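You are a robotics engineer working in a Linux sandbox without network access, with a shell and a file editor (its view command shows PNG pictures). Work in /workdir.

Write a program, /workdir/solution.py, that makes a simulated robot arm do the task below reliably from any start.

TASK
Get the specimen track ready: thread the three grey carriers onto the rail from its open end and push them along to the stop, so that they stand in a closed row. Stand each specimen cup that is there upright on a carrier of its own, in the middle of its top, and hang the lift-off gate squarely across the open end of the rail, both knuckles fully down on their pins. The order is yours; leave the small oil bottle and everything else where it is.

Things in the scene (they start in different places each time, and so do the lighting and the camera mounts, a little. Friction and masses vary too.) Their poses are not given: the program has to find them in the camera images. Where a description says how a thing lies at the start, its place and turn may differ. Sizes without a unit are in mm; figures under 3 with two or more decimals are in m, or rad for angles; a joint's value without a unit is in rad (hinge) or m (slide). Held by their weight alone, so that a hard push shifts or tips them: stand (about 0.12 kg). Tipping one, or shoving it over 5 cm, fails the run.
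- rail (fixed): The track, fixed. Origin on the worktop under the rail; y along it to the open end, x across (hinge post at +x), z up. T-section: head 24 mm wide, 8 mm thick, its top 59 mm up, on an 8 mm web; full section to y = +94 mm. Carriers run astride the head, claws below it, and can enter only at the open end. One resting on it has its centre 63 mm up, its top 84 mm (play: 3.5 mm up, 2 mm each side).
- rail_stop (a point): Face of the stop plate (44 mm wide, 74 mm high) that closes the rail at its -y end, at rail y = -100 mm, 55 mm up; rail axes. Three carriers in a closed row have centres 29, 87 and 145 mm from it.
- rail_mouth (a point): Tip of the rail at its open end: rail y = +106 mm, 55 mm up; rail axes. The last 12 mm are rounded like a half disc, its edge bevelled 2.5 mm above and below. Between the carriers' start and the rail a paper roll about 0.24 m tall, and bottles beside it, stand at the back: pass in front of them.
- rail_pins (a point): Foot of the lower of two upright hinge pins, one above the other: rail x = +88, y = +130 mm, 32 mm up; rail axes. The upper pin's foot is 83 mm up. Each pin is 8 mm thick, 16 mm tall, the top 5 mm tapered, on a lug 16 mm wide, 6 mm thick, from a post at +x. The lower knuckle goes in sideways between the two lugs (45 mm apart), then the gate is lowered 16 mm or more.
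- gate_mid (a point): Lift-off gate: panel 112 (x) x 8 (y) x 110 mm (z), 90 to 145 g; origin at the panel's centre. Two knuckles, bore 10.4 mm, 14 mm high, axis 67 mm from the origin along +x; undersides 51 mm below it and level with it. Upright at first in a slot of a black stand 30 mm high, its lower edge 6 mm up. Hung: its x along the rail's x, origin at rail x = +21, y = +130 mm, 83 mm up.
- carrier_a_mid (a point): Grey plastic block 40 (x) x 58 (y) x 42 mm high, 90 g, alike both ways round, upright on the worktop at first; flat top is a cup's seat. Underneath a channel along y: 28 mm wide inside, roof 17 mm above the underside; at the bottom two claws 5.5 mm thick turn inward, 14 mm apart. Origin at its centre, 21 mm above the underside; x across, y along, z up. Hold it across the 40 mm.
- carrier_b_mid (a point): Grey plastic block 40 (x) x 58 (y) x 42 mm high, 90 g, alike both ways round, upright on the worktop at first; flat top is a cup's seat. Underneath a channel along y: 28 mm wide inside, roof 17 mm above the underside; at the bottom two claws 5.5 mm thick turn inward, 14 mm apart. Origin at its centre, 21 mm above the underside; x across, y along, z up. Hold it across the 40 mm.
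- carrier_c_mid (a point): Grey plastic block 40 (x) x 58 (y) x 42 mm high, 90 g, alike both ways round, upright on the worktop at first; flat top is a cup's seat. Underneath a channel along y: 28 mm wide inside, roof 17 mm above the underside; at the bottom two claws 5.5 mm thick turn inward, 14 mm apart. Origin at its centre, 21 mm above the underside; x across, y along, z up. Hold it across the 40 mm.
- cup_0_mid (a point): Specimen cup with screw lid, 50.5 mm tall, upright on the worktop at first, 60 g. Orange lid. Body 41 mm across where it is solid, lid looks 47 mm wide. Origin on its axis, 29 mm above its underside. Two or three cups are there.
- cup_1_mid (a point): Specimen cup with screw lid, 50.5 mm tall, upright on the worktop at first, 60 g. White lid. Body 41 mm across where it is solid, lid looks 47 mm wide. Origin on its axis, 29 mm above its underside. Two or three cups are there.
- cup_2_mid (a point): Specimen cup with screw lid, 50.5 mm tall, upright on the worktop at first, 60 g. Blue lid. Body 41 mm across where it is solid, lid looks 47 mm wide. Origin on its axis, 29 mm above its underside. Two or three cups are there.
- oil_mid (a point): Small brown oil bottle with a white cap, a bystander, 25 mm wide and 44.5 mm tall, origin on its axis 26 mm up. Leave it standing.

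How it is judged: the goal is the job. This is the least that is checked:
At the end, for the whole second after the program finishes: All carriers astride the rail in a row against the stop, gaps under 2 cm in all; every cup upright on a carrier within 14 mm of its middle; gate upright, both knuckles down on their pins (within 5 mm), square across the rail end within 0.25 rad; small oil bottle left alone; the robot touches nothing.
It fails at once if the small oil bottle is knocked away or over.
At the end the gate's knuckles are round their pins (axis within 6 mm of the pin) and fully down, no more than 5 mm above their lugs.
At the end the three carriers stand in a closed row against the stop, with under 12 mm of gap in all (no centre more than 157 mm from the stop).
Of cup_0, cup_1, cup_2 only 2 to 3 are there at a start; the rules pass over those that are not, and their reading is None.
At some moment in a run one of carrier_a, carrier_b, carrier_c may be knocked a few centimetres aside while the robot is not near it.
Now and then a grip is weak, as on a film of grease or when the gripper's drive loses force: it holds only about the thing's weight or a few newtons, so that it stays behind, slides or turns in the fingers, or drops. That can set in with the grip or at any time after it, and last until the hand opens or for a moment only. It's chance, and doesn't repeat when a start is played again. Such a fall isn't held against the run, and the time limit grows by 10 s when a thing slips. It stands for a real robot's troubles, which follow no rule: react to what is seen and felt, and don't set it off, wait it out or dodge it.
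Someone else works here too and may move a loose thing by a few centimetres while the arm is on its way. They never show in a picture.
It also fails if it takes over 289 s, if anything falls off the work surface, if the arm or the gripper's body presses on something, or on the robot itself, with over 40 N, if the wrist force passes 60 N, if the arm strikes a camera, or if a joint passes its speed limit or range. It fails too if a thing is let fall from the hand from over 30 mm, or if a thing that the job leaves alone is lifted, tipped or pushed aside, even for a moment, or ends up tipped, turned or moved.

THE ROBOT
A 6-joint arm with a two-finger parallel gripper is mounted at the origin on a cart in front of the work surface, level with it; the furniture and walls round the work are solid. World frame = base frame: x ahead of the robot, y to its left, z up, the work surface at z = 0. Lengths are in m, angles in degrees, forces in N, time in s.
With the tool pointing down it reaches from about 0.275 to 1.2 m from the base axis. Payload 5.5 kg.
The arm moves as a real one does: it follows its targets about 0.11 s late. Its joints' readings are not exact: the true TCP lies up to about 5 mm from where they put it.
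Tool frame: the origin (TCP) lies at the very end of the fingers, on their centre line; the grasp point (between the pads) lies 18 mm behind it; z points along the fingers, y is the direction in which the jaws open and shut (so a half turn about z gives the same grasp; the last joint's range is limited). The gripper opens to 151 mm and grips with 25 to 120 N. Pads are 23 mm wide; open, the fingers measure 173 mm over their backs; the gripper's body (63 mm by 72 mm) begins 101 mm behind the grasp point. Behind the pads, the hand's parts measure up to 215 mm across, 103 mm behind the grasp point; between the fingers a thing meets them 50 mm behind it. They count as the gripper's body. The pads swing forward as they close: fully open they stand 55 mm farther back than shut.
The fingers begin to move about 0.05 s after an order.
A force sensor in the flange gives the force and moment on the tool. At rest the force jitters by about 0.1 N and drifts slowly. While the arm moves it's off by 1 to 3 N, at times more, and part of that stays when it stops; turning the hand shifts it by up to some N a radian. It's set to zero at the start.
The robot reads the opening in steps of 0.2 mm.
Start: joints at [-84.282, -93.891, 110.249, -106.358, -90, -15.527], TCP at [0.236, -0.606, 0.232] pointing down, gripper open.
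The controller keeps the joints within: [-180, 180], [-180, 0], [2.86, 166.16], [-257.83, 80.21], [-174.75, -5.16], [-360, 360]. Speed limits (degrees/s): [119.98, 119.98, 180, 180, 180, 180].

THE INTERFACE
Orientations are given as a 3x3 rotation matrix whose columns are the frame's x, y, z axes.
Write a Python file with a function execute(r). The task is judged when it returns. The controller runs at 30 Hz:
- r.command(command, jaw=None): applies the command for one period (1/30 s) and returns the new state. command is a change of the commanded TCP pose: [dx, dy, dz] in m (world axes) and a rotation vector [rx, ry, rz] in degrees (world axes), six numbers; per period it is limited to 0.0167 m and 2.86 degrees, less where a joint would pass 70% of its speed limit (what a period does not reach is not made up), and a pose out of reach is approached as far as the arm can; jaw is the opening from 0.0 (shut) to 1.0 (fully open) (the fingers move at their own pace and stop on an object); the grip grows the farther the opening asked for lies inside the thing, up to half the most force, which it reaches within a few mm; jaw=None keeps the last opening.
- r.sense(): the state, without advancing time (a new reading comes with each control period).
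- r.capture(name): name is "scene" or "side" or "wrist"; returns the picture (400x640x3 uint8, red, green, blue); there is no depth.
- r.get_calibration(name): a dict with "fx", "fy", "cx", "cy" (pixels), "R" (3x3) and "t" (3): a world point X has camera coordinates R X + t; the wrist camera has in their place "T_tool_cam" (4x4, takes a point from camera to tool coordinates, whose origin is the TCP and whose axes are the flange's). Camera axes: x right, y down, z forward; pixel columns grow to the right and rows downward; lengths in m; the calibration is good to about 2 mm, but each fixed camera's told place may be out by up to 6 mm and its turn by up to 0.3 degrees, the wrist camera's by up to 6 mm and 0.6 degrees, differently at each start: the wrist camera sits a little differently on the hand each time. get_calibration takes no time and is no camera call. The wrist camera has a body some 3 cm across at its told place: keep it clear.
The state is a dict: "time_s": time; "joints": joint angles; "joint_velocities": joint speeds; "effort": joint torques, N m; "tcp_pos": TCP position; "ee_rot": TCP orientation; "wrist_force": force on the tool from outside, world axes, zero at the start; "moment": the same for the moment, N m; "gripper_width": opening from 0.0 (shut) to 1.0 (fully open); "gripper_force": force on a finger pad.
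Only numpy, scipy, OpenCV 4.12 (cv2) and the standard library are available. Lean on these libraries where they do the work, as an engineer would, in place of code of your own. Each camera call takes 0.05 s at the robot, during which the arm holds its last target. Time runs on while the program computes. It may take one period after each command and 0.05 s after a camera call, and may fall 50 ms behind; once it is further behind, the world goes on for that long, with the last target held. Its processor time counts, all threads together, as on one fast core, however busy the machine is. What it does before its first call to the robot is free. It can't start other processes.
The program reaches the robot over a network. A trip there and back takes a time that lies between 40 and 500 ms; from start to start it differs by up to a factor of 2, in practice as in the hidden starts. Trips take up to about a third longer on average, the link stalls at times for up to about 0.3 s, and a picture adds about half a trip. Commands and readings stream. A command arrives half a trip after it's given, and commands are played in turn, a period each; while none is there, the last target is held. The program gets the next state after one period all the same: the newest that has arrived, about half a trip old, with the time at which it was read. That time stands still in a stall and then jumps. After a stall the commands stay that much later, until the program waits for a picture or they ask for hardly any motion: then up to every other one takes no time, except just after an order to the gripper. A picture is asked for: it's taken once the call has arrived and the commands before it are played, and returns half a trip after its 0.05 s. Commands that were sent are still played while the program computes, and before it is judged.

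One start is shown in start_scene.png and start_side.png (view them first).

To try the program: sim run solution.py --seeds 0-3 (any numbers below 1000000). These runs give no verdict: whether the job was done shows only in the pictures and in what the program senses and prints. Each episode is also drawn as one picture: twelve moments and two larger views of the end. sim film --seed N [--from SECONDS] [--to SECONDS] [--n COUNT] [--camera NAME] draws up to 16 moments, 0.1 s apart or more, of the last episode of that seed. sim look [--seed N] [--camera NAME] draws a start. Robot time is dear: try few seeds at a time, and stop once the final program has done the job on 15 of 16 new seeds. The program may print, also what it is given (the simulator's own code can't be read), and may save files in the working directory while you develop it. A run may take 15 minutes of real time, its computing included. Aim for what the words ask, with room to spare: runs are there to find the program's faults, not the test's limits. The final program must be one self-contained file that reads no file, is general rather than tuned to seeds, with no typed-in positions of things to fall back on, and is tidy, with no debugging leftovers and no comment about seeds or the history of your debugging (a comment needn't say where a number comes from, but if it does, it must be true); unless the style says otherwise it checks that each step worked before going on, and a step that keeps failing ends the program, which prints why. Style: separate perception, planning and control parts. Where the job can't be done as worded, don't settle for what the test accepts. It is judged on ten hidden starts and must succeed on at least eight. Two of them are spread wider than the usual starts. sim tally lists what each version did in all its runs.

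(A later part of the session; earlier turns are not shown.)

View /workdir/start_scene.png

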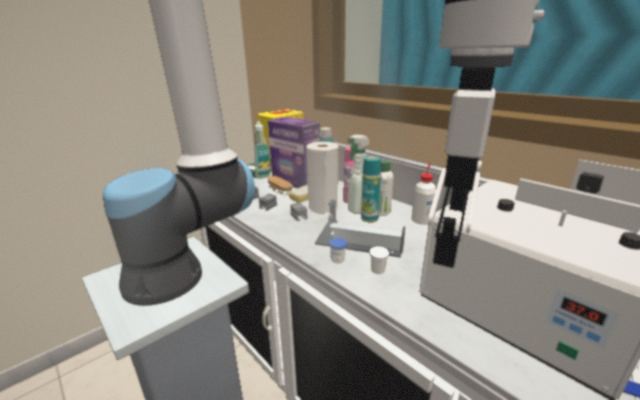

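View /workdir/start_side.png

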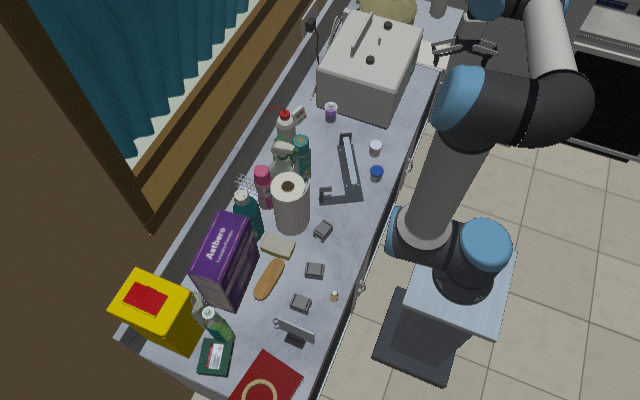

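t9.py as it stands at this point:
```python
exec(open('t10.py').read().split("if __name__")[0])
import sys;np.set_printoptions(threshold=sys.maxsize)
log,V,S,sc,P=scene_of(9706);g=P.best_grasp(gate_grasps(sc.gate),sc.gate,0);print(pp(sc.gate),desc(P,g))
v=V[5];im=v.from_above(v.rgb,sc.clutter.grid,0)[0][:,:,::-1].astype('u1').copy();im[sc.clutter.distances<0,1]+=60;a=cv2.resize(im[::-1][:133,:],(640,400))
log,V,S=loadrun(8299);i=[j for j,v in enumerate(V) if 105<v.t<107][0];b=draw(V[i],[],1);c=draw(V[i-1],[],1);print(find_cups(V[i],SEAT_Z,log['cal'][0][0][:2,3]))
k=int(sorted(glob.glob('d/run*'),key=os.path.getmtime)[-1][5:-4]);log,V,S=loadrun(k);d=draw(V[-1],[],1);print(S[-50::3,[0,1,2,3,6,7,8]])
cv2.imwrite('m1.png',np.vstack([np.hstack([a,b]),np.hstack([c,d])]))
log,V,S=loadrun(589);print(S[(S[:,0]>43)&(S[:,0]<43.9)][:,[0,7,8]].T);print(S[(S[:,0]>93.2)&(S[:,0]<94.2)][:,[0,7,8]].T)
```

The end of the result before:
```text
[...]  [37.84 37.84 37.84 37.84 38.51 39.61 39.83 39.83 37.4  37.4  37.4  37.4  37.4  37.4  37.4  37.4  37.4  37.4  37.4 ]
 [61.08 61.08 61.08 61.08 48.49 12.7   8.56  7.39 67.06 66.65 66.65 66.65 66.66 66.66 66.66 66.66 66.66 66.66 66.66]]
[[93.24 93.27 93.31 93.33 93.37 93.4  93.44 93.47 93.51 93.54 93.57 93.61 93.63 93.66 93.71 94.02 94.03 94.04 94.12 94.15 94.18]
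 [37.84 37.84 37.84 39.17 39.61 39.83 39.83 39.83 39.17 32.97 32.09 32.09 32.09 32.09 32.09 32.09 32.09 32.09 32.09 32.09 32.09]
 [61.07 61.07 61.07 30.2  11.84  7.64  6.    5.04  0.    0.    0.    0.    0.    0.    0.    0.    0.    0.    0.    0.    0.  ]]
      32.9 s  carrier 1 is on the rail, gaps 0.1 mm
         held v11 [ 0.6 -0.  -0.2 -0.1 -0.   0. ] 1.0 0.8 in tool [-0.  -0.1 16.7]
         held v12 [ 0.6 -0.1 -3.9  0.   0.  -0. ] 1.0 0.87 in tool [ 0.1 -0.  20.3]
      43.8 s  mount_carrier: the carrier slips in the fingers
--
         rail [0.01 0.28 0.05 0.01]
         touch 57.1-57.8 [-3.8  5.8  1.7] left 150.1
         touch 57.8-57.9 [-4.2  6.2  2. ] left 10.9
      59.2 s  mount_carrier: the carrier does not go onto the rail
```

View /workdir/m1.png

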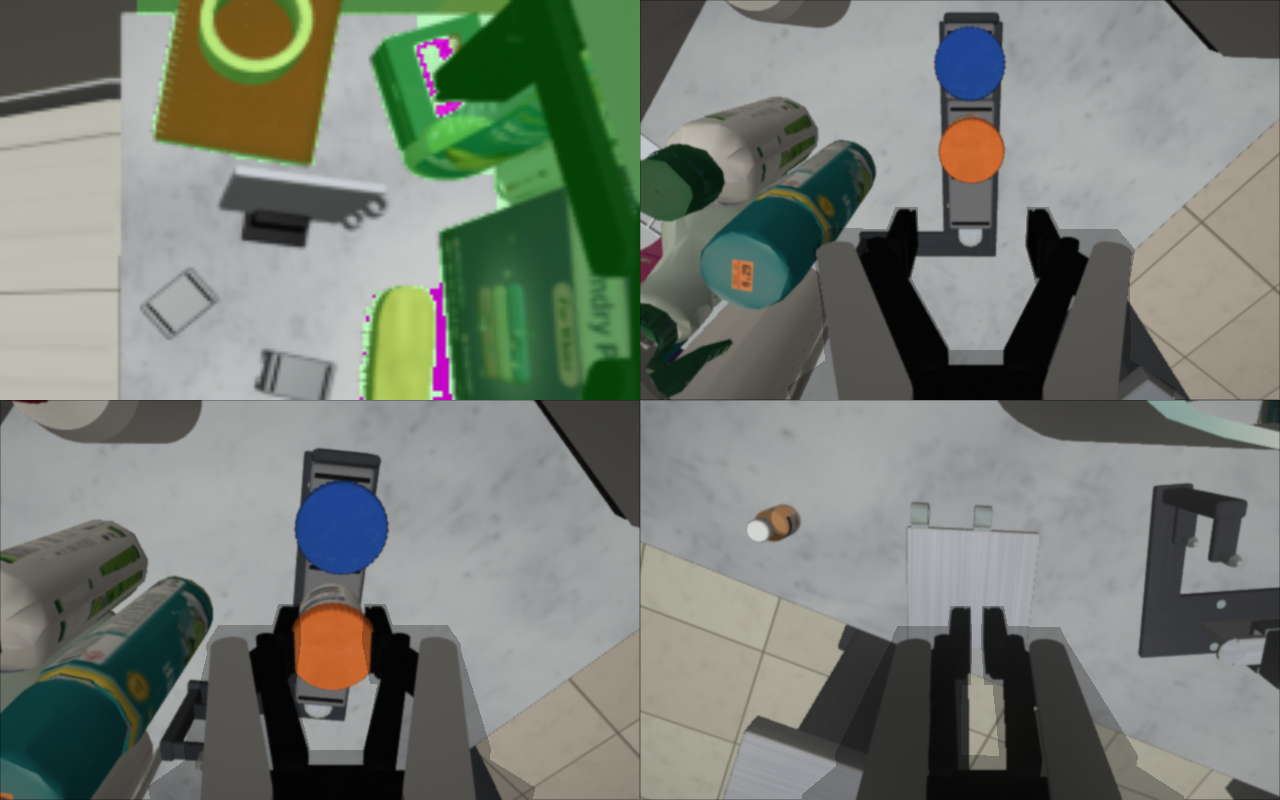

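```bash
cd /workdir; cat > t9.py <<'E'
exec(open('lib.py').read())
log,V,S=loadrun(8299);i=[j for j,v in enumerate(V) if 105<v.t<107][0];v=V[i];rail=log['cal'][0][0];lid=LIDS['orange']
for sc,g in search_plane(v,lid,SEAT_Z+LID_TOP,search_grid(v,1.5*MM,rail[:2,3],.16),[0.],3,.02):
    F=Fit(lid,shifted(g,(0,0,SEAT_Z)),[v],spread((5,5,0),(0,0,0)),(3,2,2));print(sc,pp(inv(rail)@F.pose),F.support,F.coverage,lid_colour(v,F.pose),colour_at(v,F.pose,.006,LID_TOP),colour_at(v,F.pose,.019,LID_TOP), pp(Fit(lid,F.pose,[v],spread((5,5,5),(0,0,0)),(3,2,2)).pose))
E={e[0]:e for e in log['ev']}
cv2.imwrite('m1.png',np.hstack([draw(V[j],[(GATE,V[j].tool@E[33][2])],2.5)[100:950,600:1050] for j in (33,34,35)]))
E
python3 t9.py
```

View /workdir/m1.png

```text
0.9128192663192749 [  0.06 -12.76  84.   -39.44] 0.6875 1.0 orange [169.33  87.    39.01] [170.7   87.34  38.87] [ 558.99 -278.8    89.96   -0.  ]
0.2445114552974701 [131.08 -28.15  84.   -39.44] 0.3333333333333333 1.0 None [65.36 64.12 60.2 ] [65.8  66.05 59.58] [ 667.61 -207.69   89.18   -0.  ]
0.2193610966205597 [ 13.26 -28.6   84.   -39.44] 0.08333333333333333 1.0 None [168.24  85.97  39.97] [144.33  87.48  61.43] [ 577.92 -280.79   87.33    0.  ]
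```

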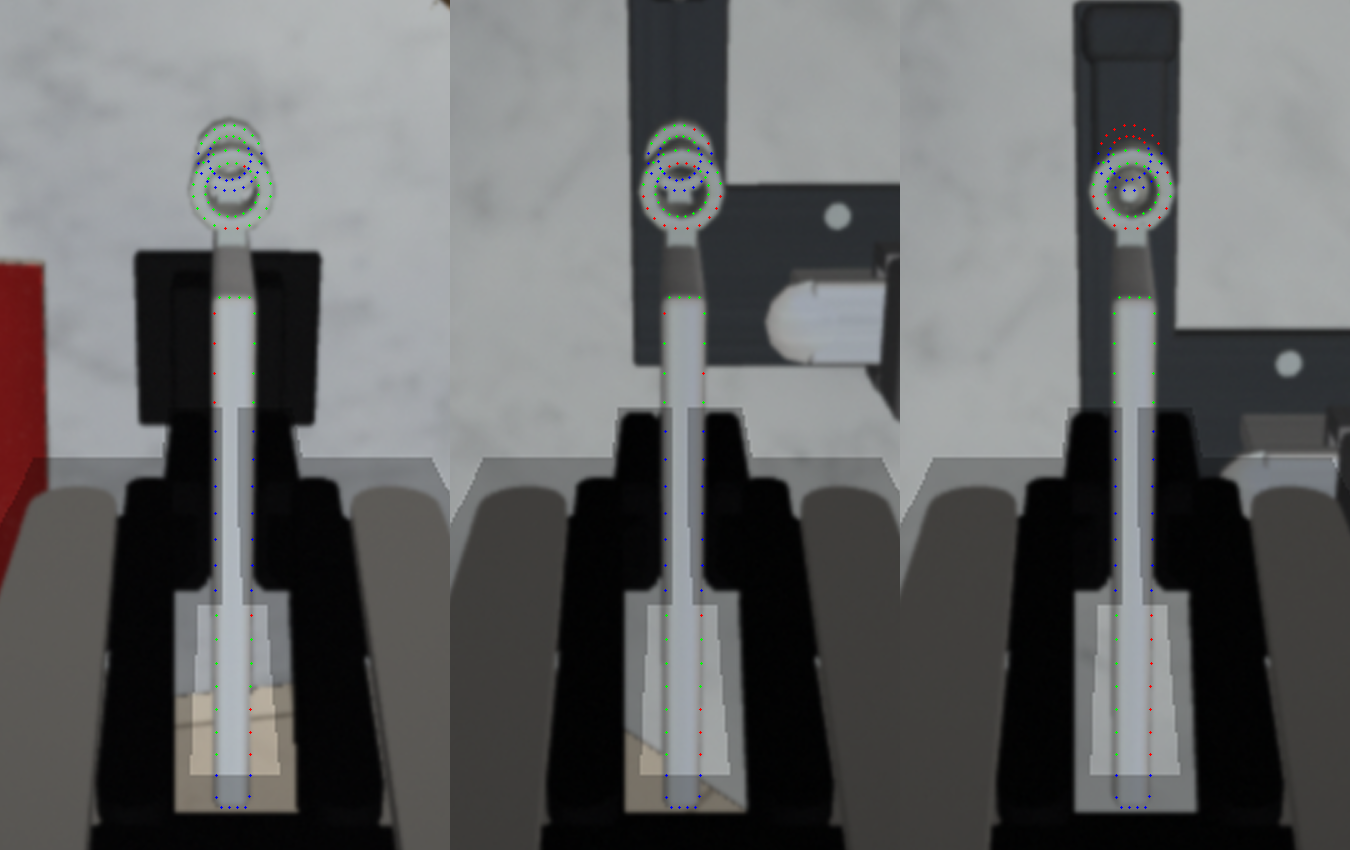

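```bash
cd /workdir; cat > t9.py <<'E'
exec(open('lib.py').read())
out=[]
for k,i,px in ((6560,28,(285,201)),(6560,30,(390,172)),(6745,29,(342,192)),(6745,31,(328,110)),(6079,27,(369,203)),(6079,29,(383,62))):
    log,V,S=loadrun(k);v=V[i];d=v.camera[:3,:3]@np.r_[(px-v.calibration.centre)/v.calibration.focal,1];p=v.camera[:3,3]+d*(.0205-v.camera[2,3])/d[2];print(p)
    out.append(ortho(v,pose(*p[:2]),.0205,(-.05,.05,-.05,.05),.0002))
cv2.imwrite('m1.png',np.vstack([np.hstack(out[::2]),np.hstack(out[1::2])]))
E
python3 t9.py
```

View /workdir/m1.png

```text
[ 0.47 -0.24  0.02]
[ 0.47 -0.24  0.02]
[ 0.43 -0.35  0.02]
[ 0.43 -0.35  0.02]
[ 0.36 -0.3   0.02]
[ 0.36 -0.3   0.02]
```

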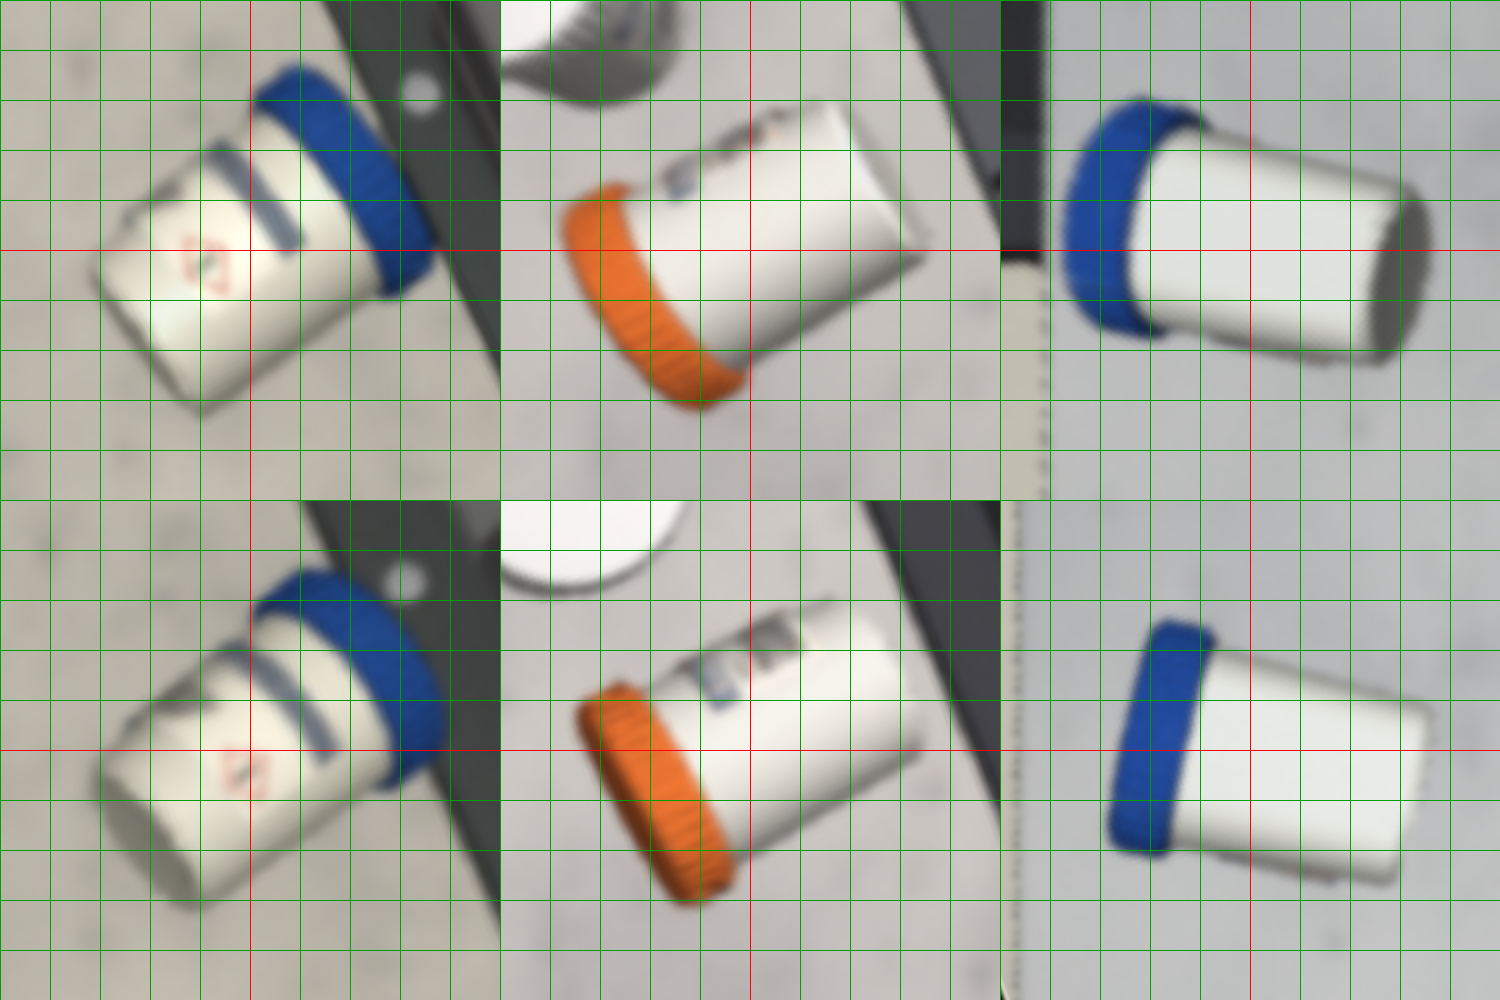

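```bash
cd /workdir; ls -lt part_* | head -3; cat part_plan.py; sed -n 1,235p part_job.py
```

```bash
cd /workdir; sed -n '235,$p' part_job.py; sed -n '/def feel/,/def set_jaw/p' part_ctl.py; sed -n '1,75p' part_det.py
```

```text
-rw-r--r-- 1 agent agent 22229 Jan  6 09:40 part_job.py
-rw-r--r-- 1 agent agent 17972 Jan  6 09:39 part_det.py
-rw-r--r-- 1 agent agent 13101 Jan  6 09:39 part_fit.py
# ======================================================================================
# Planning: clearance, grasps and routes
# ======================================================================================

NEAREST_X = 0.36  # the hand keeps this far ahead of the base, over the worktop and clear of the arm
NEAREST_WRIST = 0.27  # from the base axis; nearer, the elbow comes close to its limit
FLIP = hand_pose(0, 0, 0, 0)


def waypoint(T, from_yaw):
    """A tool pose as (x, y, z, yaw, tilt), its yaw reached from `from_yaw` within the last joint's range."""
    yaw = from_yaw + wrap(yaw_of(T) - from_yaw)
    if abs(yaw - from_yaw) > 30 * DEG:
        yaw += 2 * np.pi * (int(yaw < -275 * DEG) - int(yaw > 85 * DEG))
    return np.r_[T[:3, 3], yaw, untwist(pose(yaw=-yaw) @ T @ FLIP)[3:]]


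def waypoint_pose(w):
    return pose(*w[:4]) @ twist(np.r_[0, 0, 0, w[4:]]) @ FLIP


def fill(corners, counts):
    """A lattice of points between eight corners."""
    u, v, w = (np.linspace([1, 0], [0, 1], n) for n in counts)
    return np.einsum("ai,bj,ck,ijkx->abcx", u, v, w, corners.reshape(2, 2, 2, 3)).reshape(-1, 3)


def hand_points(opening, calibration):
    camera = calibration.mount[:3, 3] + box_corners(*[(-0.02, 0.02)] * 3)
    body = box_corners((-32, 32), (-36, 36), (-119, -200)) * MM
    flange = arc((0, 0), 46, -215, 0, 12)[:, :3] * MM
    return np.vstack([fill(hull, (4, 3, 2)) for hull in hand_hulls(opening)] + [fill(body, (3, 3, 2)), flange, camera])


def load_points(kind, held):
    """Points of a thing in the hand, in the tool frame."""
    x0, y0, _, x1, y1, top = np.r_[bounds(kind)[:, :3].min(0), bounds(kind)[:, 3:].max(0)]
    heights = (-top, top) if kind == "gate" else (0, top)
    return apply(held, fill(box_corners((x0, x1), (y0, y1), heights), (7 if kind == "gate" else 3, 4, 2)))


def clearance(points, things):
    """Least distance from a set of points, or from each of several, to the things; negative inside one."""
    least = np.inf
    for kind, T in things:
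        x, y, z = np.moveaxis(apply(inv(T), points), -1, 0)
        for x0, x1, y0, y1, top, rounding in SOLIDS[kind]:
            dx, dy = np.maximum(x0 - x, x - x1), np.maximum(y0 - y, y - y1)
            aside = np.hypot(np.maximum(dx, 0), np.maximum(dy, 0)) + np.minimum(np.maximum(dx, dy), 0)
            least = np.minimum(least, np.maximum(aside - rounding, z - top).min(-1))
    return least


class Grasp:
    """A tool pose, the opening to come down with, the width to be held, and a cost in mm of clearance.

    A makeshift grasp serves only to move a thing to where a proper one is possible.
    """

    def __init__(self, tool, opening, width, cost, makeshift=False):
        self.tool, self.opening, self.width, self.cost, self.makeshift = tool, opening, width, cost, makeshift
        self.room = self.feasible = None


class Load:
    """A thing in the hand: its pose in the tool frame now, and when it was gripped."""

    def __init__(self, kind, shape, grasp, held):
        self.kind, self.shape, self.grasp = kind, shape, grasp
        self.held = self.as_gripped = held


def leaning(tool, angle):
    """A tool pose tipped about the jaws' axis through the middle of the pads."""
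    pads = pose(z=-14 * MM)
    return tool @ pads @ twist((0, 0, 0, 0, angle * DEG, 0)) @ inv(pads)


def carrier_grasps(carrier):
    """Straight down across the width; failing that across the length, or leaning away from something tall."""
    options = []
    for turn in (-np.pi / 2, np.pi / 2):
        for along in (0, -6, 6, -12, 12):
            for opening, tightness in ((56, 0), (48, 3)):
                for height, shallowness in ((16, 0), (24, 4)):
                    tool = carrier @ hand_pose(0, along * MM, height * MM, turn)
                    options.append(Grasp(tool, opening * MM, CARRIER_WIDTH, 0.4 * abs(along) + tightness + shallowness))
        for lean in (0, -14, 14, -26, 26, -37, 37):
            for offset in (-1, 0, 1):
                cost = 25 + 0.3 * abs(lean) + 2 * abs(offset)
                across = carrier @ hand_pose(0, offset * 14 * MM, 18 * MM, turn)
                lengthwise = carrier @ hand_pose(offset * 8 * MM, 0, 18 * MM, turn + np.pi / 2)
                options.append(Grasp(leaning(across, lean), 49 * MM, CARRIER_WIDTH, cost, makeshift=True))
                options.append(Grasp(leaning(lengthwise, lean), 67 * MM, CARRIER_LENGTH, cost, makeshift=True))
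    return options


def cup_grasps(cup):
    x, y, z = cup[:3, 3]
    return [Grasp(leaning(hand_pose(x, y, z + 20 * MM, yaw), lean), opening * MM, CUP_WIDTH, cost)
            for yaw in np.arange(0, 360, 15) * DEG
            for opening, lean, cost in ((62, 0, 0), (54, 0, 3), (54, 14, 20), (54, -14, 20))]


def cup_placings(seat, held):
    """The ways to stand a held cup on a seat."""
    return [Grasp(seat @ pose(yaw=yaw) @ inv(held), 54 * MM, CUP_WIDTH, 0) for yaw in np.arange(0, 360, 10) * DEG]


def gate_grasps(gate):
    """Over its centre of mass, the camera above the knuckles, and deep: should it slide, it comes to
    stand on the worktop while it is still between the fingers."""
    return [Grasp(gate @ hand_pose(2 * MM, 0, 3 * MM, 0), 26 * MM, GATE_THICKNESS, 0)]


class Planner:
    MARGINS = 10 * MM, 25 * MM  # on the way, from known things and from clutter; less where a route begins and ends

    def __init__(self, scene, calibration):
        self.scene, self.calibration = scene, calibration

    def best_grasp(self, options, target, from_yaw):
        """The option with most room round the hand and least turning."""
        others = [(kind, T) for kind, T in self.scene.things() if T is not target]
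        hands = {opening: hand_points(opening, self.calibration) for opening in {g.opening for g in options}}

        def cost(grasp):
            points = apply(grasp.tool, hands[grasp.opening])
            grasp.room = clearance(points, others)
            room, clutter = grasp.room / MM, self.scene.clutter.distance(points).min() / MM
            wrist = grasp.tool[:2, 3] - WRIST_TO_TCP * grasp.tool[:2, 2]
            grasp.feasible = room > 0 and clutter > 4 and np.linalg.norm(wrist) > NEAREST_WRIST
            crowding = 1.5 * max(12 - room, 0) + 6 * max(2 - room, 0)
            crowding += 0.3 * max(35 - clutter, 0) + 4 * max(13 - clutter, 0)
            turning = abs(waypoint(grasp.tool, from_yaw)[3] - from_yaw)
            return not grasp.feasible, grasp.cost + crowding + 1.5 * turning

        return min(options, key=cost)

    def _room(self, tools, body):
        """For each tool pose, the distance of the body to the known things and to the clutter."""
        points = np.array([apply(T, body) for T in tools])
        return np.c_[clearance(points, self.scene.things()), self.scene.clutter.distance(points).min(1)]

    def route(self, start, goal, opening, load=None):
        """Waypoints from one waypoint to a tool pose: up, across, and down, no higher than need be."""
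        end = waypoint(goal, start[3])
        body = hand_points(opening, self.calibration)
        if load is not None:
            body = np.r_[body, load_points(*load)]
        at_ends = self._room([waypoint_pose(start), goal], body) - 2 * MM
        candidates = []
        for way in self._ways(start, end, turning=load is not None and load[0] == "gate"):
            legs = np.diff(way, axis=0)
            cost = np.maximum(np.hypot(legs[:, 0], legs[:, 1]), 0.15 * abs(legs[:, 3])).sum()
            cost += self._over_oil(way, load) if load else 0
            for rise in (0, 0.012, 0.025, 0.045, 0.07, 0.11, 0.2):
                path = np.r_[[start], way, [end]]
                path[1:-1, 2] = min(max(start[2], end[2]) + rise, ClutterMap.HEIGHT + 0.12)
                candidates.append((cost + (10 if load else 2) * rise, path))
        best, best_shortfall = None, np.inf
        for _, path in sorted(candidates, key=lambda c: c[0]):
            steps = pace(path, 15 * MM, 8 * DEG)
            from_ends = np.linalg.norm(steps[:, None, :2] - path[[0, -1], :2], axis=2)
            wanted = np.minimum((at_ends + 0.15 * from_ends[..., None]).min(1), self.MARGINS)
            shortfall = np.maximum(wanted - self._room(map(waypoint_pose, steps), body), 0).max(0).sum()
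            if shortfall < best_shortfall - MM:
                best, best_shortfall = path, shortfall
            if shortfall < MM:
                break
        return best

    @staticmethod
    def _ways(start, end, turning):
        """The straight way, and ways along lanes parallel to the worktop's edge, perhaps with the hand turned."""
        yield np.array([start, end])
        for lane in np.arange(NEAREST_X, 0.5, 0.02):
            for turn in (0, -30 * DEG, -60 * DEG) if turning else (0,):
                for shares in (0.2, 0.8), (0.15, 0.6):
                    via = np.array([start + share * (end - start) for share in shares])
                    via[:, 0], via[:, 3] = lane, via[:, 3] + turn
                    yield np.r_[[start], via, [end]]

    def _over_oil(self, path, load):
        """Extra cost of carrying a load above the oil bottle, onto which it could fall."""
        if self.scene.oil is None:
            return 0.0
        steps = pace(path, 15 * MM, 15 * DEG)
        offsets = (self.scene.oil[:2, 3] - steps[:, :2]) @ (1, 1j) * np.exp(-1j * steps[:, 3])
        outline = np.unique(load_points(*load)[:, :2].round(3) @ (1, -1j))
        return 12 * max(0.05 - np.abs(offsets[:, None] - outline).min(), 0)

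    def free_spot(self, tool, load, room):
        """A tool pose that stands the load on the worktop, nearby and with the given room round it."""
        held = load.held
        body = np.r_[hand_points(load.grasp.opening, self.calibration), load_points(load.kind, held)]
        if load.grasp.makeshift:
            body = np.r_[body, apply(carrier_grasps(held)[0].tool, hand_points(56 * MM, self.calibration)[:-8])]
        now = tool @ held
        x, y = now[:2, 3]
        places = [(x + dx, y + dy) for dx in np.arange(-5, 6) * 0.02 for dy in np.arange(-7, 8) * 0.02]
        wrist = -WRIST_TO_TCP * tool[:2, 2] + tool[:2, 3] - (x, y)
        places = [p for p in places if p == (x, y) or (p[0] > NEAREST_X and np.linalg.norm(p + wrist) > NEAREST_WRIST)]
        places.sort(key=lambda p: np.hypot(p[0] - x, p[1] - y))
        best, most = None, -np.inf
        for place in places:
            spot = pose(*place, 0, yaw_of(now)) @ inv(held)
            found = self._room([spot], body).min()
            if found > most:
                best, most = spot, found
            if found >= room:
                break
        return best

    def clear_of_stand(self, tool):
        """A tool pose from which the held gate comes down in the stand's slot, or else beside the stand."""
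        across = apply(inv(self.scene.stand), tool[:3, 3])[1]
        if abs(across) < MM or abs(across) > 45 * MM:
            return tool
        return shifted(tool, self.scene.stand[:3, 1] * (np.sign(across) * 45 * MM - across))


def pace(path, stride, turn):
    """Points along a path of waypoints, at most a stride or a turn apart."""
    points = [path[0]]
    for a, b in zip(path[:-1], path[1:]):
        count = np.ceil(max(np.linalg.norm(b[:3] - a[:3]) / stride, np.linalg.norm(b[3:] - a[3:]) / turn) - 1e-6)
        points.extend(np.linspace(a, b, int(max(count, 0)) + 1)[1:])
    return np.array(points)


# ======================================================================================
# The job
# ======================================================================================

class JobFailed(Exception):
    """The job cannot be finished."""


class Job:
    TRIES = 5
    ROW_TOLERANCE = 2.5 * MM
    SEAT_TOLERANCE = 6 * MM

    # Viewpoints (x, y, z, yaw) with the hand above the tall things or in front of them. The first
    # five see the rail, from yaws and heights that differ as the calibration needs.
    SURVEY = [(0.42, -0.30, 0.28, -60), (0.49, -0.19, 0.21, 20), (0.46, -0.16, 0.18, -70),
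              (0.47, -0.29, 0.28, -170), (0.45, 0.03, 0.28, -180), (0.45, 0.29, 0.28, -180)]
    SEARCH = [(0.45, -0.33, 0.28, -160), (0.47, -0.15, 0.28, -180), (0.45, 0.1, 0.28, -180), (0.45, 0.33, 0.28, -180)]

    # How well a held thing's pose is known from the pick, and how far it may slip before it is gripped anew.
    LOOSENESS = {"carrier": spread((2, 0.5, 1.5), (1, 0.3, 1)), "cup": spread((1.5, 1.5, 1.5), (0, 0, 0)),
                 "gate": spread((1, 1.5, 1.5), (0.5, 1, 1))}
    SLIP_LIMITS = {"carrier": (2.5 * MM, 2 * DEG), "cup": (6 * MM, 5 * DEG), "gate": (4 * MM, 2.5 * DEG)}

    def __init__(self, robot):
        self.arm = Arm(robot)
        self.scene = self.planner = None
        self.colours = set()  # of the cups that are there
        self.load = None

    def report(self, text):
        print(f"{self.arm.time:6.1f} s  {text}")

    def run(self):
        self.survey()
        for _ in range(3 * CARRIERS):
            if len(self.scene.row) < CARRIERS:
                self.attempt(self.mount_carrier)
        if len(self.scene.row) < CARRIERS:
            raise JobFailed("no place was found where a carrier can be gripped properly")
        self.attempt(self.close_row)
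        for _ in range(2 * len(LIDS)):
            if self.unseated_cups():
                self.attempt(self.seat_cup)
        self.attempt(self.close_row)
        self.attempt(self.hang_gate)
        self.final_check()

    def attempt(self, step):
        for _ in range(self.TRIES):
            try:
                return step()
            except StepFailed as trouble:
                self.report(f"{step.__name__}: {trouble}")
                reason = trouble
            self.recover()
        raise JobFailed(f"{step.__name__} keeps failing: {reason}")

    def recover(self):
        """Empty the hand and look for whatever is missing: first nearby, then everywhere."""
        if self.load:
            self.put_down(3 * MM, 38 * MM)  # it may have dropped, and stand below the fingers
        if self.something_missing():
            self.look_around()
        if self.something_missing():
            self.search()

    def something_missing(self):
        scene = self.scene
        carriers = len(scene.carriers) + len(scene.row)
        return carriers < CARRIERS or len(self.colours) < 2 or self.colours - set(scene.cups) or scene.gate is None

    # ---- looking ----

    def tour(self, viewpoints):
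        self.arm.rise(viewpoints[0][2] - self.arm.target[2, 3])
        self.arm.set_jaw(FULL_OPENING)
        views = []
        for x, y, z, yaw in viewpoints:
            self.arm.move(hand_pose(x, y, z, yaw * DEG), 0.3)
            views.append(self.arm.look())
        return views

    def survey(self):
        """Calibrate on the rail, find the things, and map the clutter round them."""
        views = self.tour(self.SURVEY)
        rail = find_rail(views[:5])
        if rail is None:
            raise JobFailed("the rail was not found")
        self.scene = scene = Scene(rail)
        self.planner = Planner(scene, self.arm.calibration)
        for view in views:
            view.refresh()
            scene.note_loose_things(view)
        scene.note_gate(views[-1])
        scene.clutter = ClutterMap(views, scene.things())
        self.colours = set(scene.cups)
        self.report(f"found {len(scene.carriers)} carriers and the cups: {', '.join(sorted(self.colours))}")
        if self.something_missing():
            self.search()

    def look_around(self):
        """A wide view of the worktop below the hand."""
        arm = self.arm
        arm.rise(0.24 - arm.target[2, 3], 0.25)
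        arm.move(hand_pose(*arm.target[:3, 3], arm.yaw))
        arm.open_to(FULL_OPENING)
        view = arm.look()
        self.scene.note_loose_things(view)
        if self.scene.gate is None:
            self.scene.note_gate(view)

    def search(self):
        """Look the rail and the whole work area over afresh."""
        self.inspect_row()
        views = self.tour(self.SEARCH)
        self.scene.carriers = []
        for view in views:
            self.scene.note_loose_things(view)
        if self.scene.gate is None:
            self.scene.note_gate(views[-1])
        self.colours |= set(self.scene.cups)

    def inspect_row(self, newcomer=None):
        self.travel(self.scene.rail @ hand_pose(0, 15 * MM, 0.2, -np.pi / 2), 64 * MM)
        self.scene.note_row(self.arm.look(), newcomer)

    # ---- handling ----

    def travel(self, goal, opening):
        """Go somewhere with the hand empty."""
        arm = self.arm
        arm.set_jaw(opening)
        arm.follow(self.planner.route(arm.waypoint, goal, max(opening, min(arm.opening, 64 * MM))))
        arm.await_jaw()

    def carry(self, goal, watchful=True):
        """Take the load somewhere; if watchful, stop on the way when the grip weakens."""
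        arm = self.arm
        path = self.planner.route(arm.waypoint, goal, arm.opening, (self.load.kind, self.load.held))
        return arm.follow(path, 0.2, 65 * DEG, loaded=watchful)

    def pick(self, kind, shape, target, grasps, locate):
        """Hover over a thing until it is seen where it is expected, then take it. Returns its pose."""
        arm = self.arm
        top = target[2, 3] + SOLIDS[kind][:, 4].max()

        def plan():
            best = self.planner.best_grasp(grasps(target), target, arm.yaw)
            if not best.feasible:
                raise StepFailed(f"no room for the hand round the {kind}")
            return best

        grasp = plan()
        for _ in range(4):
            hover = shifted(grasp.tool, (0, 0, top + 35 * MM - grasp.tool[2, 3]))
            self.travel(hover, grasp.opening)
            target = locate(arm.look(), target)
            grasp = plan()
            if gap(grasp.tool, hover) < 13 * MM and np.linalg.norm(untwist(inv(hover) @ grasp.tool)[3:]) < 16 * DEG:
                break
        else:
            raise StepFailed(f"the {kind} does not stay in place")
        arm.set_jaw(grasp.opening)
        arm.move(shifted(grasp.tool, (0, 0, top + 15 * MM - grasp.tool[2, 3])))
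        arm.await_jaw()
        arm.tare()
        finger_ends = np.min([apply(grasp.tool, hull)[:, 2] for hull in hand_hulls(grasp.opening)])
        entry = top - finger_ends
        careful = [(entry + 2.5 * MM, entry - (8 if kind == "cup" else 3) * MM)]
        if arm.feel(grasp.tool[:3, 3], 0.06, careful) is not None:
            arm.rise(hover[2, 3] - arm.target[2, 3])
            raise StepFailed(f"the fingers met something on the way down to the {kind}")
        if not arm.grip(grasp.width):
            self.release(grasp.opening, hover[2, 3] - arm.target[2, 3])
            raise StepFailed(f"no firm grip on the {kind}")
        self.load = Load(kind, shape, grasp, inv(arm.pose) @ target)
        return target

    def check_load(self):
        """Look at the thing in the hand; returns the view, and whether it sits as it was gripped."""
        arm, load = self.arm, self.load
        view = arm.look()
        if not arm.holds(load.grasp.width):
            self.load = None
            raise StepFailed(f"the {load.kind} has left the hand")
        held = find_held(view, load.shape, load.as_gripped, self.LOOSENESS[load.kind])
        if held is None:  # at the hinge, tall things can come between the camera and the gate
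            return view, arm.grip_is_firm and load.kind == "gate"
        load.held = held
        slip = untwist(inv(load.as_gripped) @ held)
        distance, angle = self.SLIP_LIMITS[load.kind]
        return view, arm.grip_is_firm and np.linalg.norm(slip[:3]) < distance and np.linalg.norm(slip[3:]) < angle

    def require_steady(self):
        view, steady = self.check_load()
        if not steady:
            raise StepFailed(f"the {self.load.kind} slips in the fingers")
        return view

    def lift(self, height):
        """Raise a thing just gripped, and make sure that it has come along."""
        arm = self.arm
        start = arm.target
        if not (arm.rise(height, 0.07, loaded=True) and self.check_load()[1]):
            kind = self.load.kind
            self.lower_and_release(start[:3, 3], height)
            raise StepFailed(f"the {kind} slips as it is lifted")

    def lower(self, goal, doubt):
        """Lower the load until it stands, which it may do up to `doubt` above the goal."""
        self.arm.tare()
        self.arm.slide(goal, 0.04, [(doubt, 0)])

    def lower_and_release(self, goal, doubt):
        if self.arm.holds(self.load.grasp.width):
            self.lower(goal, doubt)
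        self.release(self.load.grasp.opening, 75 * MM)

    def release(self, opening, rise):
        self.arm.open_to(opening)
        self.load = None
        self.arm.rise(rise)

    def put_down(self, room, doubt):
        """Stand the load on the nearest part of the worktop that leaves `room` round it."""
        arm = self.arm
        spot = self.planner.free_spot(arm.target, self.load, room)
        height = np.clip(arm.target[2, 3] - spot[2, 3], 2 * MM, doubt + 3 * MM)
        self.carry(shifted(spot, (0, 0, height)), watchful=False)
        self.lower_and_release(spot[:3, 3] - (0, 0, 2 * MM), doubt + 2 * MM)
        self.scene.note_loose_things(arm.look())

    # ---- carriers ----
```

```text

    def locate_carrier(self, view, expected):
        scene = self.scene
        seen, _ = scene.note_loose_things(view)
        if scene.gate is not None and gap(scene.gate, view.tool) < 0.16:
            scene.note_gate(view, scene.gate[:2, 3])
        seen = [T for T in seen if gap(T, expected) < 0.06]
        if not seen:
            scene.carriers = [T for T in scene.carriers if T is not expected]
            raise StepFailed("the carrier is not where it was")
        return min(seen, key=lambda T: gap(T, expected))

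    def next_carrier(self):
        """The carrier that is easiest to take, and of those the nearest to the rail."""
        def cost(carrier):
            grasp = self.planner.best_grasp(carrier_grasps(carrier), carrier, self.arm.yaw)
            return not grasp.feasible, grasp.cost + max(10 - grasp.room / MM, 0) + 10 * gap(carrier, self.scene.rail)

        if not self.scene.carriers:
            raise StepFailed("a carrier is missing; it may have fallen over")
        return min(self.scene.carriers, key=cost)

    def mount_carrier(self):
        arm, scene = self.arm, self.scene
        carrier = self.pick("carrier", CARRIER, self.next_carrier(), carrier_grasps, self.locate_carrier)
        scene.carriers = [T for T in scene.carriers if T is not carrier]
        load = self.load
        if load.grasp.makeshift:
            return self.move_into_the_open()
        if load.held[0, 1] > 0:  # either end may lead: take the one on the camera's side
            load.held = load.as_gripped = load.held @ pose(yaw=np.pi)
        self.lift(18 * MM)
        self.thread_carrier()
        count = len(scene.row)
        scene.row.append(arm.target @ load.held)
        self.release(49 * MM, 45 * MM)
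        self.inspect_row(scene.row[-1])
        if len(scene.row) == count:
            raise StepFailed("the carrier is not on the rail")
        self.report(f"carrier {len(scene.row)} is on the rail, gaps {self.row_slack() / MM:.1f} mm")
        if self.row_slack() > self.ROW_TOLERANCE:
            self.push_row()

    def move_into_the_open(self):
        """Take a hemmed-in carrier to where it can be gripped properly."""
        arm = self.arm
        start = arm.target
        if not (arm.rise(12 * MM, 0.05, loaded=True) and arm.holds(self.load.grasp.width)):
            self.lower_and_release(start[:3, 3], 12 * MM)
            raise StepFailed("the carrier slips as it is lifted")
        self.put_down(20 * MM, 12 * MM)
        self.report("moved a carrier into the open")
        self.recover()

    def thread_carrier(self):
        """Line the held carrier up with the rail's open end and slide it on until it meets the stop or the row."""
        arm, scene, load = self.arm, self.scene, self.load
        riding = RIDING_Z + RIDING_PLAY / 2
        touching = MOUTH_Y + CARRIER_LENGTH / 2
        before_mouth = pose(0, touching + 8 * MM, riding)
        arrived = False
        while not arrived:
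            arrived = self.carry(scene.rail @ before_mouth @ inv(load.held))
            view = self.require_steady()
        rail = scene.rail_seen_in(view, [(view.tool @ load.held, bounds("carrier"))])
        arm.move(rail @ before_mouth @ inv(load.held))
        arm.tare()
        beyond_home = STOP_Y + (len(scene.row) + 0.5) * CARRIER_LENGTH - 3 * MM
        run = touching - beyond_home
        goal = (rail @ pose(0, beyond_home, riding) @ inv(load.held))[:3, 3]
        entered = run - arm.slide(goal, 0.07, [(run, run - 14 * MM), (5 * MM, 0)])
        if entered < 50 * MM:
            if arm.slide(arm.target[:3, 3] + rail[:3, 1] * (entered + 10 * MM), 0.02) > 8 * MM:
                raise JobFailed("a carrier is jammed on the rail's end")
            raise StepFailed("the carrier does not go onto the rail")

    def row_slack(self):
        """The gaps in the row, all together."""
        row = self.scene.row
        return self.scene.on_rail(row[-1])[1] - STOP_Y - (len(row) - 0.5) * CARRIER_LENGTH

    def push_row(self):
        """Push the carriers on the rail to the stop with the shut fingers."""
        arm, scene = self.arm, self.scene
        pad_half_width, standoff = 11.5 * MM, 8 * MM
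        behind = scene.on_rail(scene.row[-1])[1] + CARRIER_LENGTH / 2 + pad_half_width + standoff
        start = scene.rail @ hand_pose(0, behind, 68 * MM, -np.pi / 2)
        self.travel(shifted(start, (0, 0, 80 * MM)), 0.0)
        arm.move(shifted(start, (0, 0, 25 * MM)))
        arm.tare()
        if arm.feel(start[:3, 3], 0.03, [(21 * MM, 12 * MM)]) is None:
            run = standoff + self.row_slack() + 6 * MM
            arm.feel(start[:3, 3] - scene.rail[:3, 1] * run, 0.03, [(11 * MM, 0)])
            arm.move(shifted(arm.target, scene.rail[:3, 1] * standoff))
        arm.rise(80 * MM)
        self.inspect_row()
        self.report(f"pushed the row, gaps {self.row_slack() / MM:.1f} mm")

    def close_row(self):
        if self.row_slack() > self.ROW_TOLERANCE:
            self.push_row()
        if self.row_slack() > self.ROW_TOLERANCE:
            raise StepFailed("the row is not closed")

    # ---- cups ----

    def unseated_cups(self):
        scene = self.scene
        self.colours |= set(scene.cups)
        seated = {colour for colour, cup in scene.cups.items()
                  if scene.seat_of(cup) is not None and gap(cup, scene.row[scene.seat_of(cup)]) < self.SEAT_TOLERANCE}
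        return self.colours - seated

    def next_cup(self):
        """A cup that stands badly on the row, or else the one with most room round it."""
        def ease(colour):
            cup = self.scene.cups[colour]
            grasp = self.planner.best_grasp(cup_grasps(cup), cup, self.arm.yaw)
            return cup[2, 3] > SEAT_Z / 2, min(grasp.room, 12 * MM)

        waiting = sorted(self.unseated_cups() & set(self.scene.cups))
        if not waiting:
            raise StepFailed("a cup is missing; it may have fallen over")
        return max(waiting, key=ease)

    def seat_cup(self):
        arm, scene = self.arm, self.scene
        if not self.unseated_cups():
            return
        colour = self.next_cup()

        def locate(view, expected):
            seen = scene.note_loose_things(view)[1] if expected[2, 3] < SEAT_Z / 2 else find_cups(view, SEAT_Z)
            del scene.cups[colour]
            if colour not in seen:
                raise StepFailed(f"the {colour} cup is not where it was")
            scene.cups[colour] = seen[colour]
            return seen[colour]

        self.pick("cup", LIDS[colour], scene.cups[colour], cup_grasps, locate)
        del scene.cups[colour]
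        self.lift(18 * MM)

        taken = {scene.seat_of(cup) for cup in scene.cups.values()}
        carrier = next(T for i, T in enumerate(scene.row) if i not in taken)
        seat = pose(*carrier[:2, 3], SEAT_Z)
        placing = self.planner.best_grasp(cup_placings(seat, self.load.held), None, arm.yaw).tool

        def over_seat(height):
            return shifted(placing, seat[:3, 3] + (0, 0, height) - apply(placing, self.load.held[:3, 3]))

        while not self.carry(over_seat(18 * MM)) and gap(arm.target, seat) > 12 * MM:
            self.require_steady()
        _, steady = self.check_load()
        arm.move(over_seat(np.clip(arm.target[2, 3] - over_seat(0)[2, 3], 2 * MM, 18 * MM)))
        self.lower(over_seat(-4 * MM)[:3, 3], (8 if steady else 22) * MM)
        scene.cups[colour] = seat
        self.release(54 * MM, 55 * MM)
        self.inspect_row()
        if colour in self.unseated_cups():
            raise StepFailed(f"the {colour} cup does not stand in the middle of its carrier")
        self.report(f"the {colour} cup stands {gap(scene.cups[colour], carrier) / MM:.1f} mm from its carrier's middle")

    # ---- gate ----

    def locate_gate(self, view, expected):
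        gate = self.scene.note_gate(view, expected[:2, 3])
        if gate is None:
            self.scene.gate = None
            raise StepFailed("the gate is not where it was")
        return gate

    def hang_gate(self):
        scene = self.scene
        if scene.gate is None:
            raise StepFailed("the gate is not in its stand")
        self.pick("gate", GATE, scene.gate, gate_grasps, self.locate_gate)
        self.lift(38 * MM)
        scene.gate = None
        try:
            self.bring_gate_onto_pins()
        except StepFailed as trouble:
            raise JobFailed(f"{trouble}; a gate outside its stand cannot be taken up again") from trouble
        self.release(24 * MM, 90 * MM)
        scene.gate = scene.rail @ HUNG
        self.check_gate()

    def check_gate(self):
        scene = self.scene
        self.arm.move(shifted(self.arm.target, -30 * MM * scene.rail[:3, 0]))
        view = self.arm.look()
        rail = scene.rail_seen_in(view, [(scene.gate, bounds("gate", -55 * MM))])
        fit = Fit(GATE, rail @ HUNG, [view], spread((1.5, 4, 2), (1, 1.5, 4)), (6, 4, 3, 2), [(rail, RAIL.boxes)])
        offset, turn = hinge_error(rail, fit.pose)
        self.report(f"the knuckles are {offset / MM:.1f} mm from their seats, the gate {turn / DEG:.1f} degrees off square")
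        if fit.support < 0.45 or offset > 5 * MM or turn > 8 * DEG:
            raise JobFailed("the gate does not hang as it should")

    def bring_gate_onto_pins(self):
        """Sideways between the lugs, then down until the knuckles rest on them."""
        arm, scene, load = self.arm, self.scene, self.load
        lift, aside = 21 * MM, 42 * MM
        beside_pins = pose(-aside, 0, lift) @ HUNG
        for _ in range(2 * self.TRIES):
            arrived = self.carry(scene.rail @ beside_pins @ inv(load.held))
            view, steady = self.check_load()
            if not steady:
                self.regrip_gate()
            if not (steady and arrived):
                continue
            rail = scene.rail_seen_in(view, [(view.tool @ load.held, bounds("gate", -55 * MM))])
            beside, down = rail @ beside_pins @ inv(load.held), rail @ HUNG @ inv(load.held)
            arm.move(beside)
            arm.tare()
            if arm.feel(down[:3, 3] + (0, 0, lift), 0.04, [(18 * MM, 9 * MM)]) is None:
                arm.slide(down[:3, 3] - (0, 0, 5 * MM), 0.04, [(lift + MM, 15 * MM), (7 * MM, 0)])
                view, _ = self.check_load()
                if hinge_error(rail, view.tool @ load.held)[0] < 4 * MM:
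                    return
                arm.slide(np.r_[arm.target[:2, 3], beside[2, 3]], 0.02)
            self.report("the knuckles did not go onto the pins")
            if arm.slide(beside[:3, 3], 0.02) > 10 * MM:
                raise StepFailed("the gate is caught on the hinge post")
        raise StepFailed("the gate does not go onto its pins")

    def regrip_gate(self):
        """Stand a slipping gate on its lower edge, and grip it anew with the fingers still round it."""
        arm, load = self.arm, self.load
        self.report("the gate slips in the fingers")
        if gap(arm.target, self.scene.stand) < 0.1:
            self.carry(self.planner.clear_of_stand(arm.target), watchful=False)
        upright = pose(*(arm.target @ load.held)[:2, 3], 55 * MM, yaw_of(arm.target))
        self.lower(np.r_[arm.target[:2, 3], gate_grasps(upright)[0].tool[2, 3]], 60 * MM)
        for _ in range(self.TRIES):
            arm.open_to(16 * MM)
            view = arm.look()
            seen = [find_held(view, GATE, start, self.LOOSENESS["gate"]) for start in (inv(view.tool) @ upright, load.held)]
            gate = next((view.tool @ held for held in seen if held is not None), upright)
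            tool = gate_grasps(pose(*gate[:3, 3], yaw_of(gate)))[0].tool
            arm.move(tool, 0.04)
            if arm.grip(GATE_THICKNESS):
                load.held = inv(arm.pose) @ gate
                self.check_load()
                load.as_gripped = load.held
                return
        raise StepFailed("no firm grip on the gate")

    def final_check(self):
        self.inspect_row()
        if self.row_slack() > 2 * self.ROW_TOLERANCE or self.unseated_cups():
            raise JobFailed("the row or a cup has shifted since it was put in place")
        self.report("the track is ready")


def execute(r):
    cv2.setNumThreads(1)
    try:
        Job(r).run()
    except (JobFailed, StepFailed) as trouble:
        print(f"Stopped: {trouble}")
    def feel(self, goal, speed, careful=()):
        """Move straight to a position until something is touched; returns the force felt, or None.

        `careful` lists stretches, as distances left to the goal, in which contact is likely. There
        the target stays just ahead of the readings, so that late readings cannot cause a hard push.
        """
        start = self.target
        length = np.linalg.norm(goal - start[:3, 3])
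        way = (goal - start[:3, 3]) / max(length, 1e-9)
        lead = self.UPRIGHT_LEAD if abs(way[2]) > 0.5 else self.LEVEL_LEAD
        sent = rate = 0.0
        acceleration = 0.4
        farthest, since = 0.0, self.time
        while True:
            reached = (self.pose[:3, 3] - start[:3, 3]) @ way
            force = self.state["wrist_force"] - self.force_zero
            if reached > farthest + 0.2 * MM:
                farthest, since = reached, self.time
            stuck = self.time - since > 1.5
            if np.linalg.norm(force) > self.CONTACT or stuck:
                touched = min(reached, sent)
                for back in np.linspace(sent, touched, int((sent - touched) / (4 * MM)) + 2)[1:]:
                    self.step(shifted(start, way * back))
                return force
            if reached > length - 0.3 * MM:
                self.step(shifted(start, way * length))
                return None
            allowed = min([length] + [max(length - far, reached + lead) for far, near in careful
                                      if reached + lead < length - near])
            rate = min(rate + acceleration * PERIOD, speed, np.sqrt(2 * acceleration * max(allowed - sent, 0)))
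            sent = min(sent + rate * PERIOD, max(allowed, sent))
            self.step(shifted(start, way * sent))

    def slide(self, goal, speed, careful=()):
        """Like feel, but gives way to side forces. Returns how far short of the goal it was stopped."""
        goal = goal.copy()
        way = goal - self.target[:3, 3]
        way /= np.linalg.norm(way)
        for _ in range(12):
            force = self.feel(goal, speed, careful)
            left = (goal - self.target[:3, 3]) @ way
            if force is None:
                return 0.0
            against = -force @ way
            sideways = force + against * way
            if np.linalg.norm(sideways) < max(0.4 * against, 2.0):
                break
            give = 0.4 * MM * sideways / np.linalg.norm(sideways)
            goal += give
            self.step(shifted(self.target, give))
            self.hold(10)
            careful = [*careful, (left, left - 3 * MM)]
        return left

    def set_jaw(self, opening):
# ======================================================================================
# Perception: the things of the job
# ======================================================================================
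# Frames: the rail's and the gate's are those of the task; a carrier's, a cup's and the oil
# bottle's have their origin in the middle of the underside. Edge models are in mm.

CARRIERS = 3
CARRIER_WIDTH, CARRIER_LENGTH, CARRIER_HEIGHT = 40 * MM, 58 * MM, 42 * MM
CUP_WIDTH = 41 * MM
LID_TOP, CAP_TOP = 55.5 * MM, 50.3 * MM  # as they show in pictures, some 5 mm above the solid part
GATE_THICKNESS, GATE_IN_STAND, KNUCKLE_X = 8 * MM, 61 * MM, 67 * MM
STOP_Y, MOUTH_Y, RIDING_Z, RIDING_PLAY = -100 * MM, 106 * MM, 42 * MM, 3.5 * MM
SEAT_Z = RIDING_Z + CARRIER_HEIGHT
HUNG = pose(21 * MM, 130 * MM, 83 * MM)


def rail_base_edges(density):
    return [line((-30, 142), (-30, -102), 6, 1, 10 * density, 0), line((96, 145), (-27, 145), 6, 1, 6 * density, 0),
            line((33, 115), (86, 115), 6, 1, 3 * density, 0), line((30, -102), (30, 112), 6, 1, 8 * density, 0)]


RAIL_BASE = Shape(rail_base_edges(1))
RAIL = Shape(
    rail_base_edges(3)
    + [line((-29, -105), (-23, -105), 6, 1, 2, 0), line((23, -105), (29, -105), 6, 1, 2, 0)]
    + [line((-11.65, 90), (-11.65, -90), 58, -1, 20), line((11.65, -90), (11.65, 90), 58, -1, 20)]  # head
    + [arc((0, 94), 11.65, 56, -1, 8, span=180)]  # its tip
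    + [arc((x, y), 4, 9, -1, 8) for x in (-21, 21) for y in (-80, 80)]  # screws
    + [arc((88, 130), 1.8, z, -1, 8) for z in (48, 99)],  # pin tips
    boxes=[(-12.5, -100, 51, 12.5, 105, 57.5), (-22, -108, 6, 22, -100, 74), (79, 121, 77, 120, 139, 83),
           (79, 121, 26, 120, 139, 32), (108, 120, 6, 123, 140, 86)])

STRIPE_EDGES = [rectangle((-16.9, 16.9), (y - 1.5, y + 1.5), 42.5, 1, (8, 3)) for y in (-22, 22)]
CLAW_EDGES = [line((k * (x + 2.5), k * 28.7), (k * (x - 2.5), k * 28.7), 5.5, -1, 4)
              for x in (-10.5, 10.5) for k in (1, -1)]
STRIPES = Shape(STRIPE_EDGES)
CARRIER = Shape(STRIPE_EDGES + CLAW_EDGES, boxes=[(-20, -29, 17, 20, 29, 41), (-20, -29, 0, -14, 29, 17),
                                                  (14, -29, 0, 20, 29, 17)])

LID_MIXES = {"orange": (0.8, 0.0, -0.8), "blue": (-0.8, 0.0, 0.8), "white": (0.3, 0.59, 0.11)}
LIDS = {colour: Shape([arc((0, 0), 22.9, LID_TOP / MM, -1, 48)], mix=mix) for colour, mix in LID_MIXES.items()}
OIL_CAP = Shape([arc((0, 0), 7.6, CAP_TOP / MM, -1, 16)], mix=(0.0, 0.3, 0.7))

GATE_TOP_EDGES = [rectangle((-55.2, 55.2), (-3.45, 3.45), 54.5, -1, (20, 4))]
RING_EDGES = [arc((67, 0), radius, z, sign, 20) for z in (13, -38) for radius, sign in ((8.1, -1), (5.5, 1))]
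GATE_TOP = Shape(GATE_TOP_EDGES)
GATE = Shape(GATE_TOP_EDGES + RING_EDGES,
             boxes=[(-56, -4, -55, 56, 4, 53.5), (59.5, -6, 0, 74.5, 6, 12), (61, -8, 0, 73, 8, 12)])
STAND = Shape([rectangle((-30, 30), (-30, 30), 6, 1, (8, 8), 0)])

# Solids for clearance and hiding: x from, x to, y from, y to, top, rounding of the outline.
SOLIDS = {
    "rail": [(-30, 30, -105, 145, 9, 0), (30, 126, 115, 145, 6, 0), (-12, 12, -100, 106, 59, 0),
             (-22, 22, -108, -100, 74, 0), (80, 123, 121, 139, 99, 0)],
    "carrier": [(-20, 20, -29, 29, 42, 0)],
    "cup": [(0, 0, 0, 0, 56, 23.5)],
    "oil": [(0, 0, 0, 0, 51, 14)],
    "gate": [(-56, 56, -4, 4, 55, 0), (67, 67, 0, 0, 14, 9)],
    "stand": [(-30, 30, -30, 30, 6, 0), (-25, 25, -13, 13, 30, 0)],
}
SOLIDS = {kind: np.array(parts) * MM for kind, parts in SOLIDS.items()}

WORK_AREA = (0.29, -0.56), (0.70, 0.56)  # the stretch of worktop that is searched


def bounds(kind, underside=0.0):
    """Boxes round the solids of a kind of thing."""
    return np.array([(x0 - r, y0 - r, underside, x1 + r, y1 + r, top) for x0, x1, y0, y1, top, r in SOLIDS[kind]])


def search_grid(view, cell, near=None, radius=0.1):
    """Cells round `near`, or else over the part of the work area below the camera."""
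    if near is None:
        near, radius = view.tool[:2, 3], 0.8 * view.camera[2, 3]
    low, high = np.maximum(near - radius, WORK_AREA[0]), np.minimum(near + radius, WORK_AREA[1])
```

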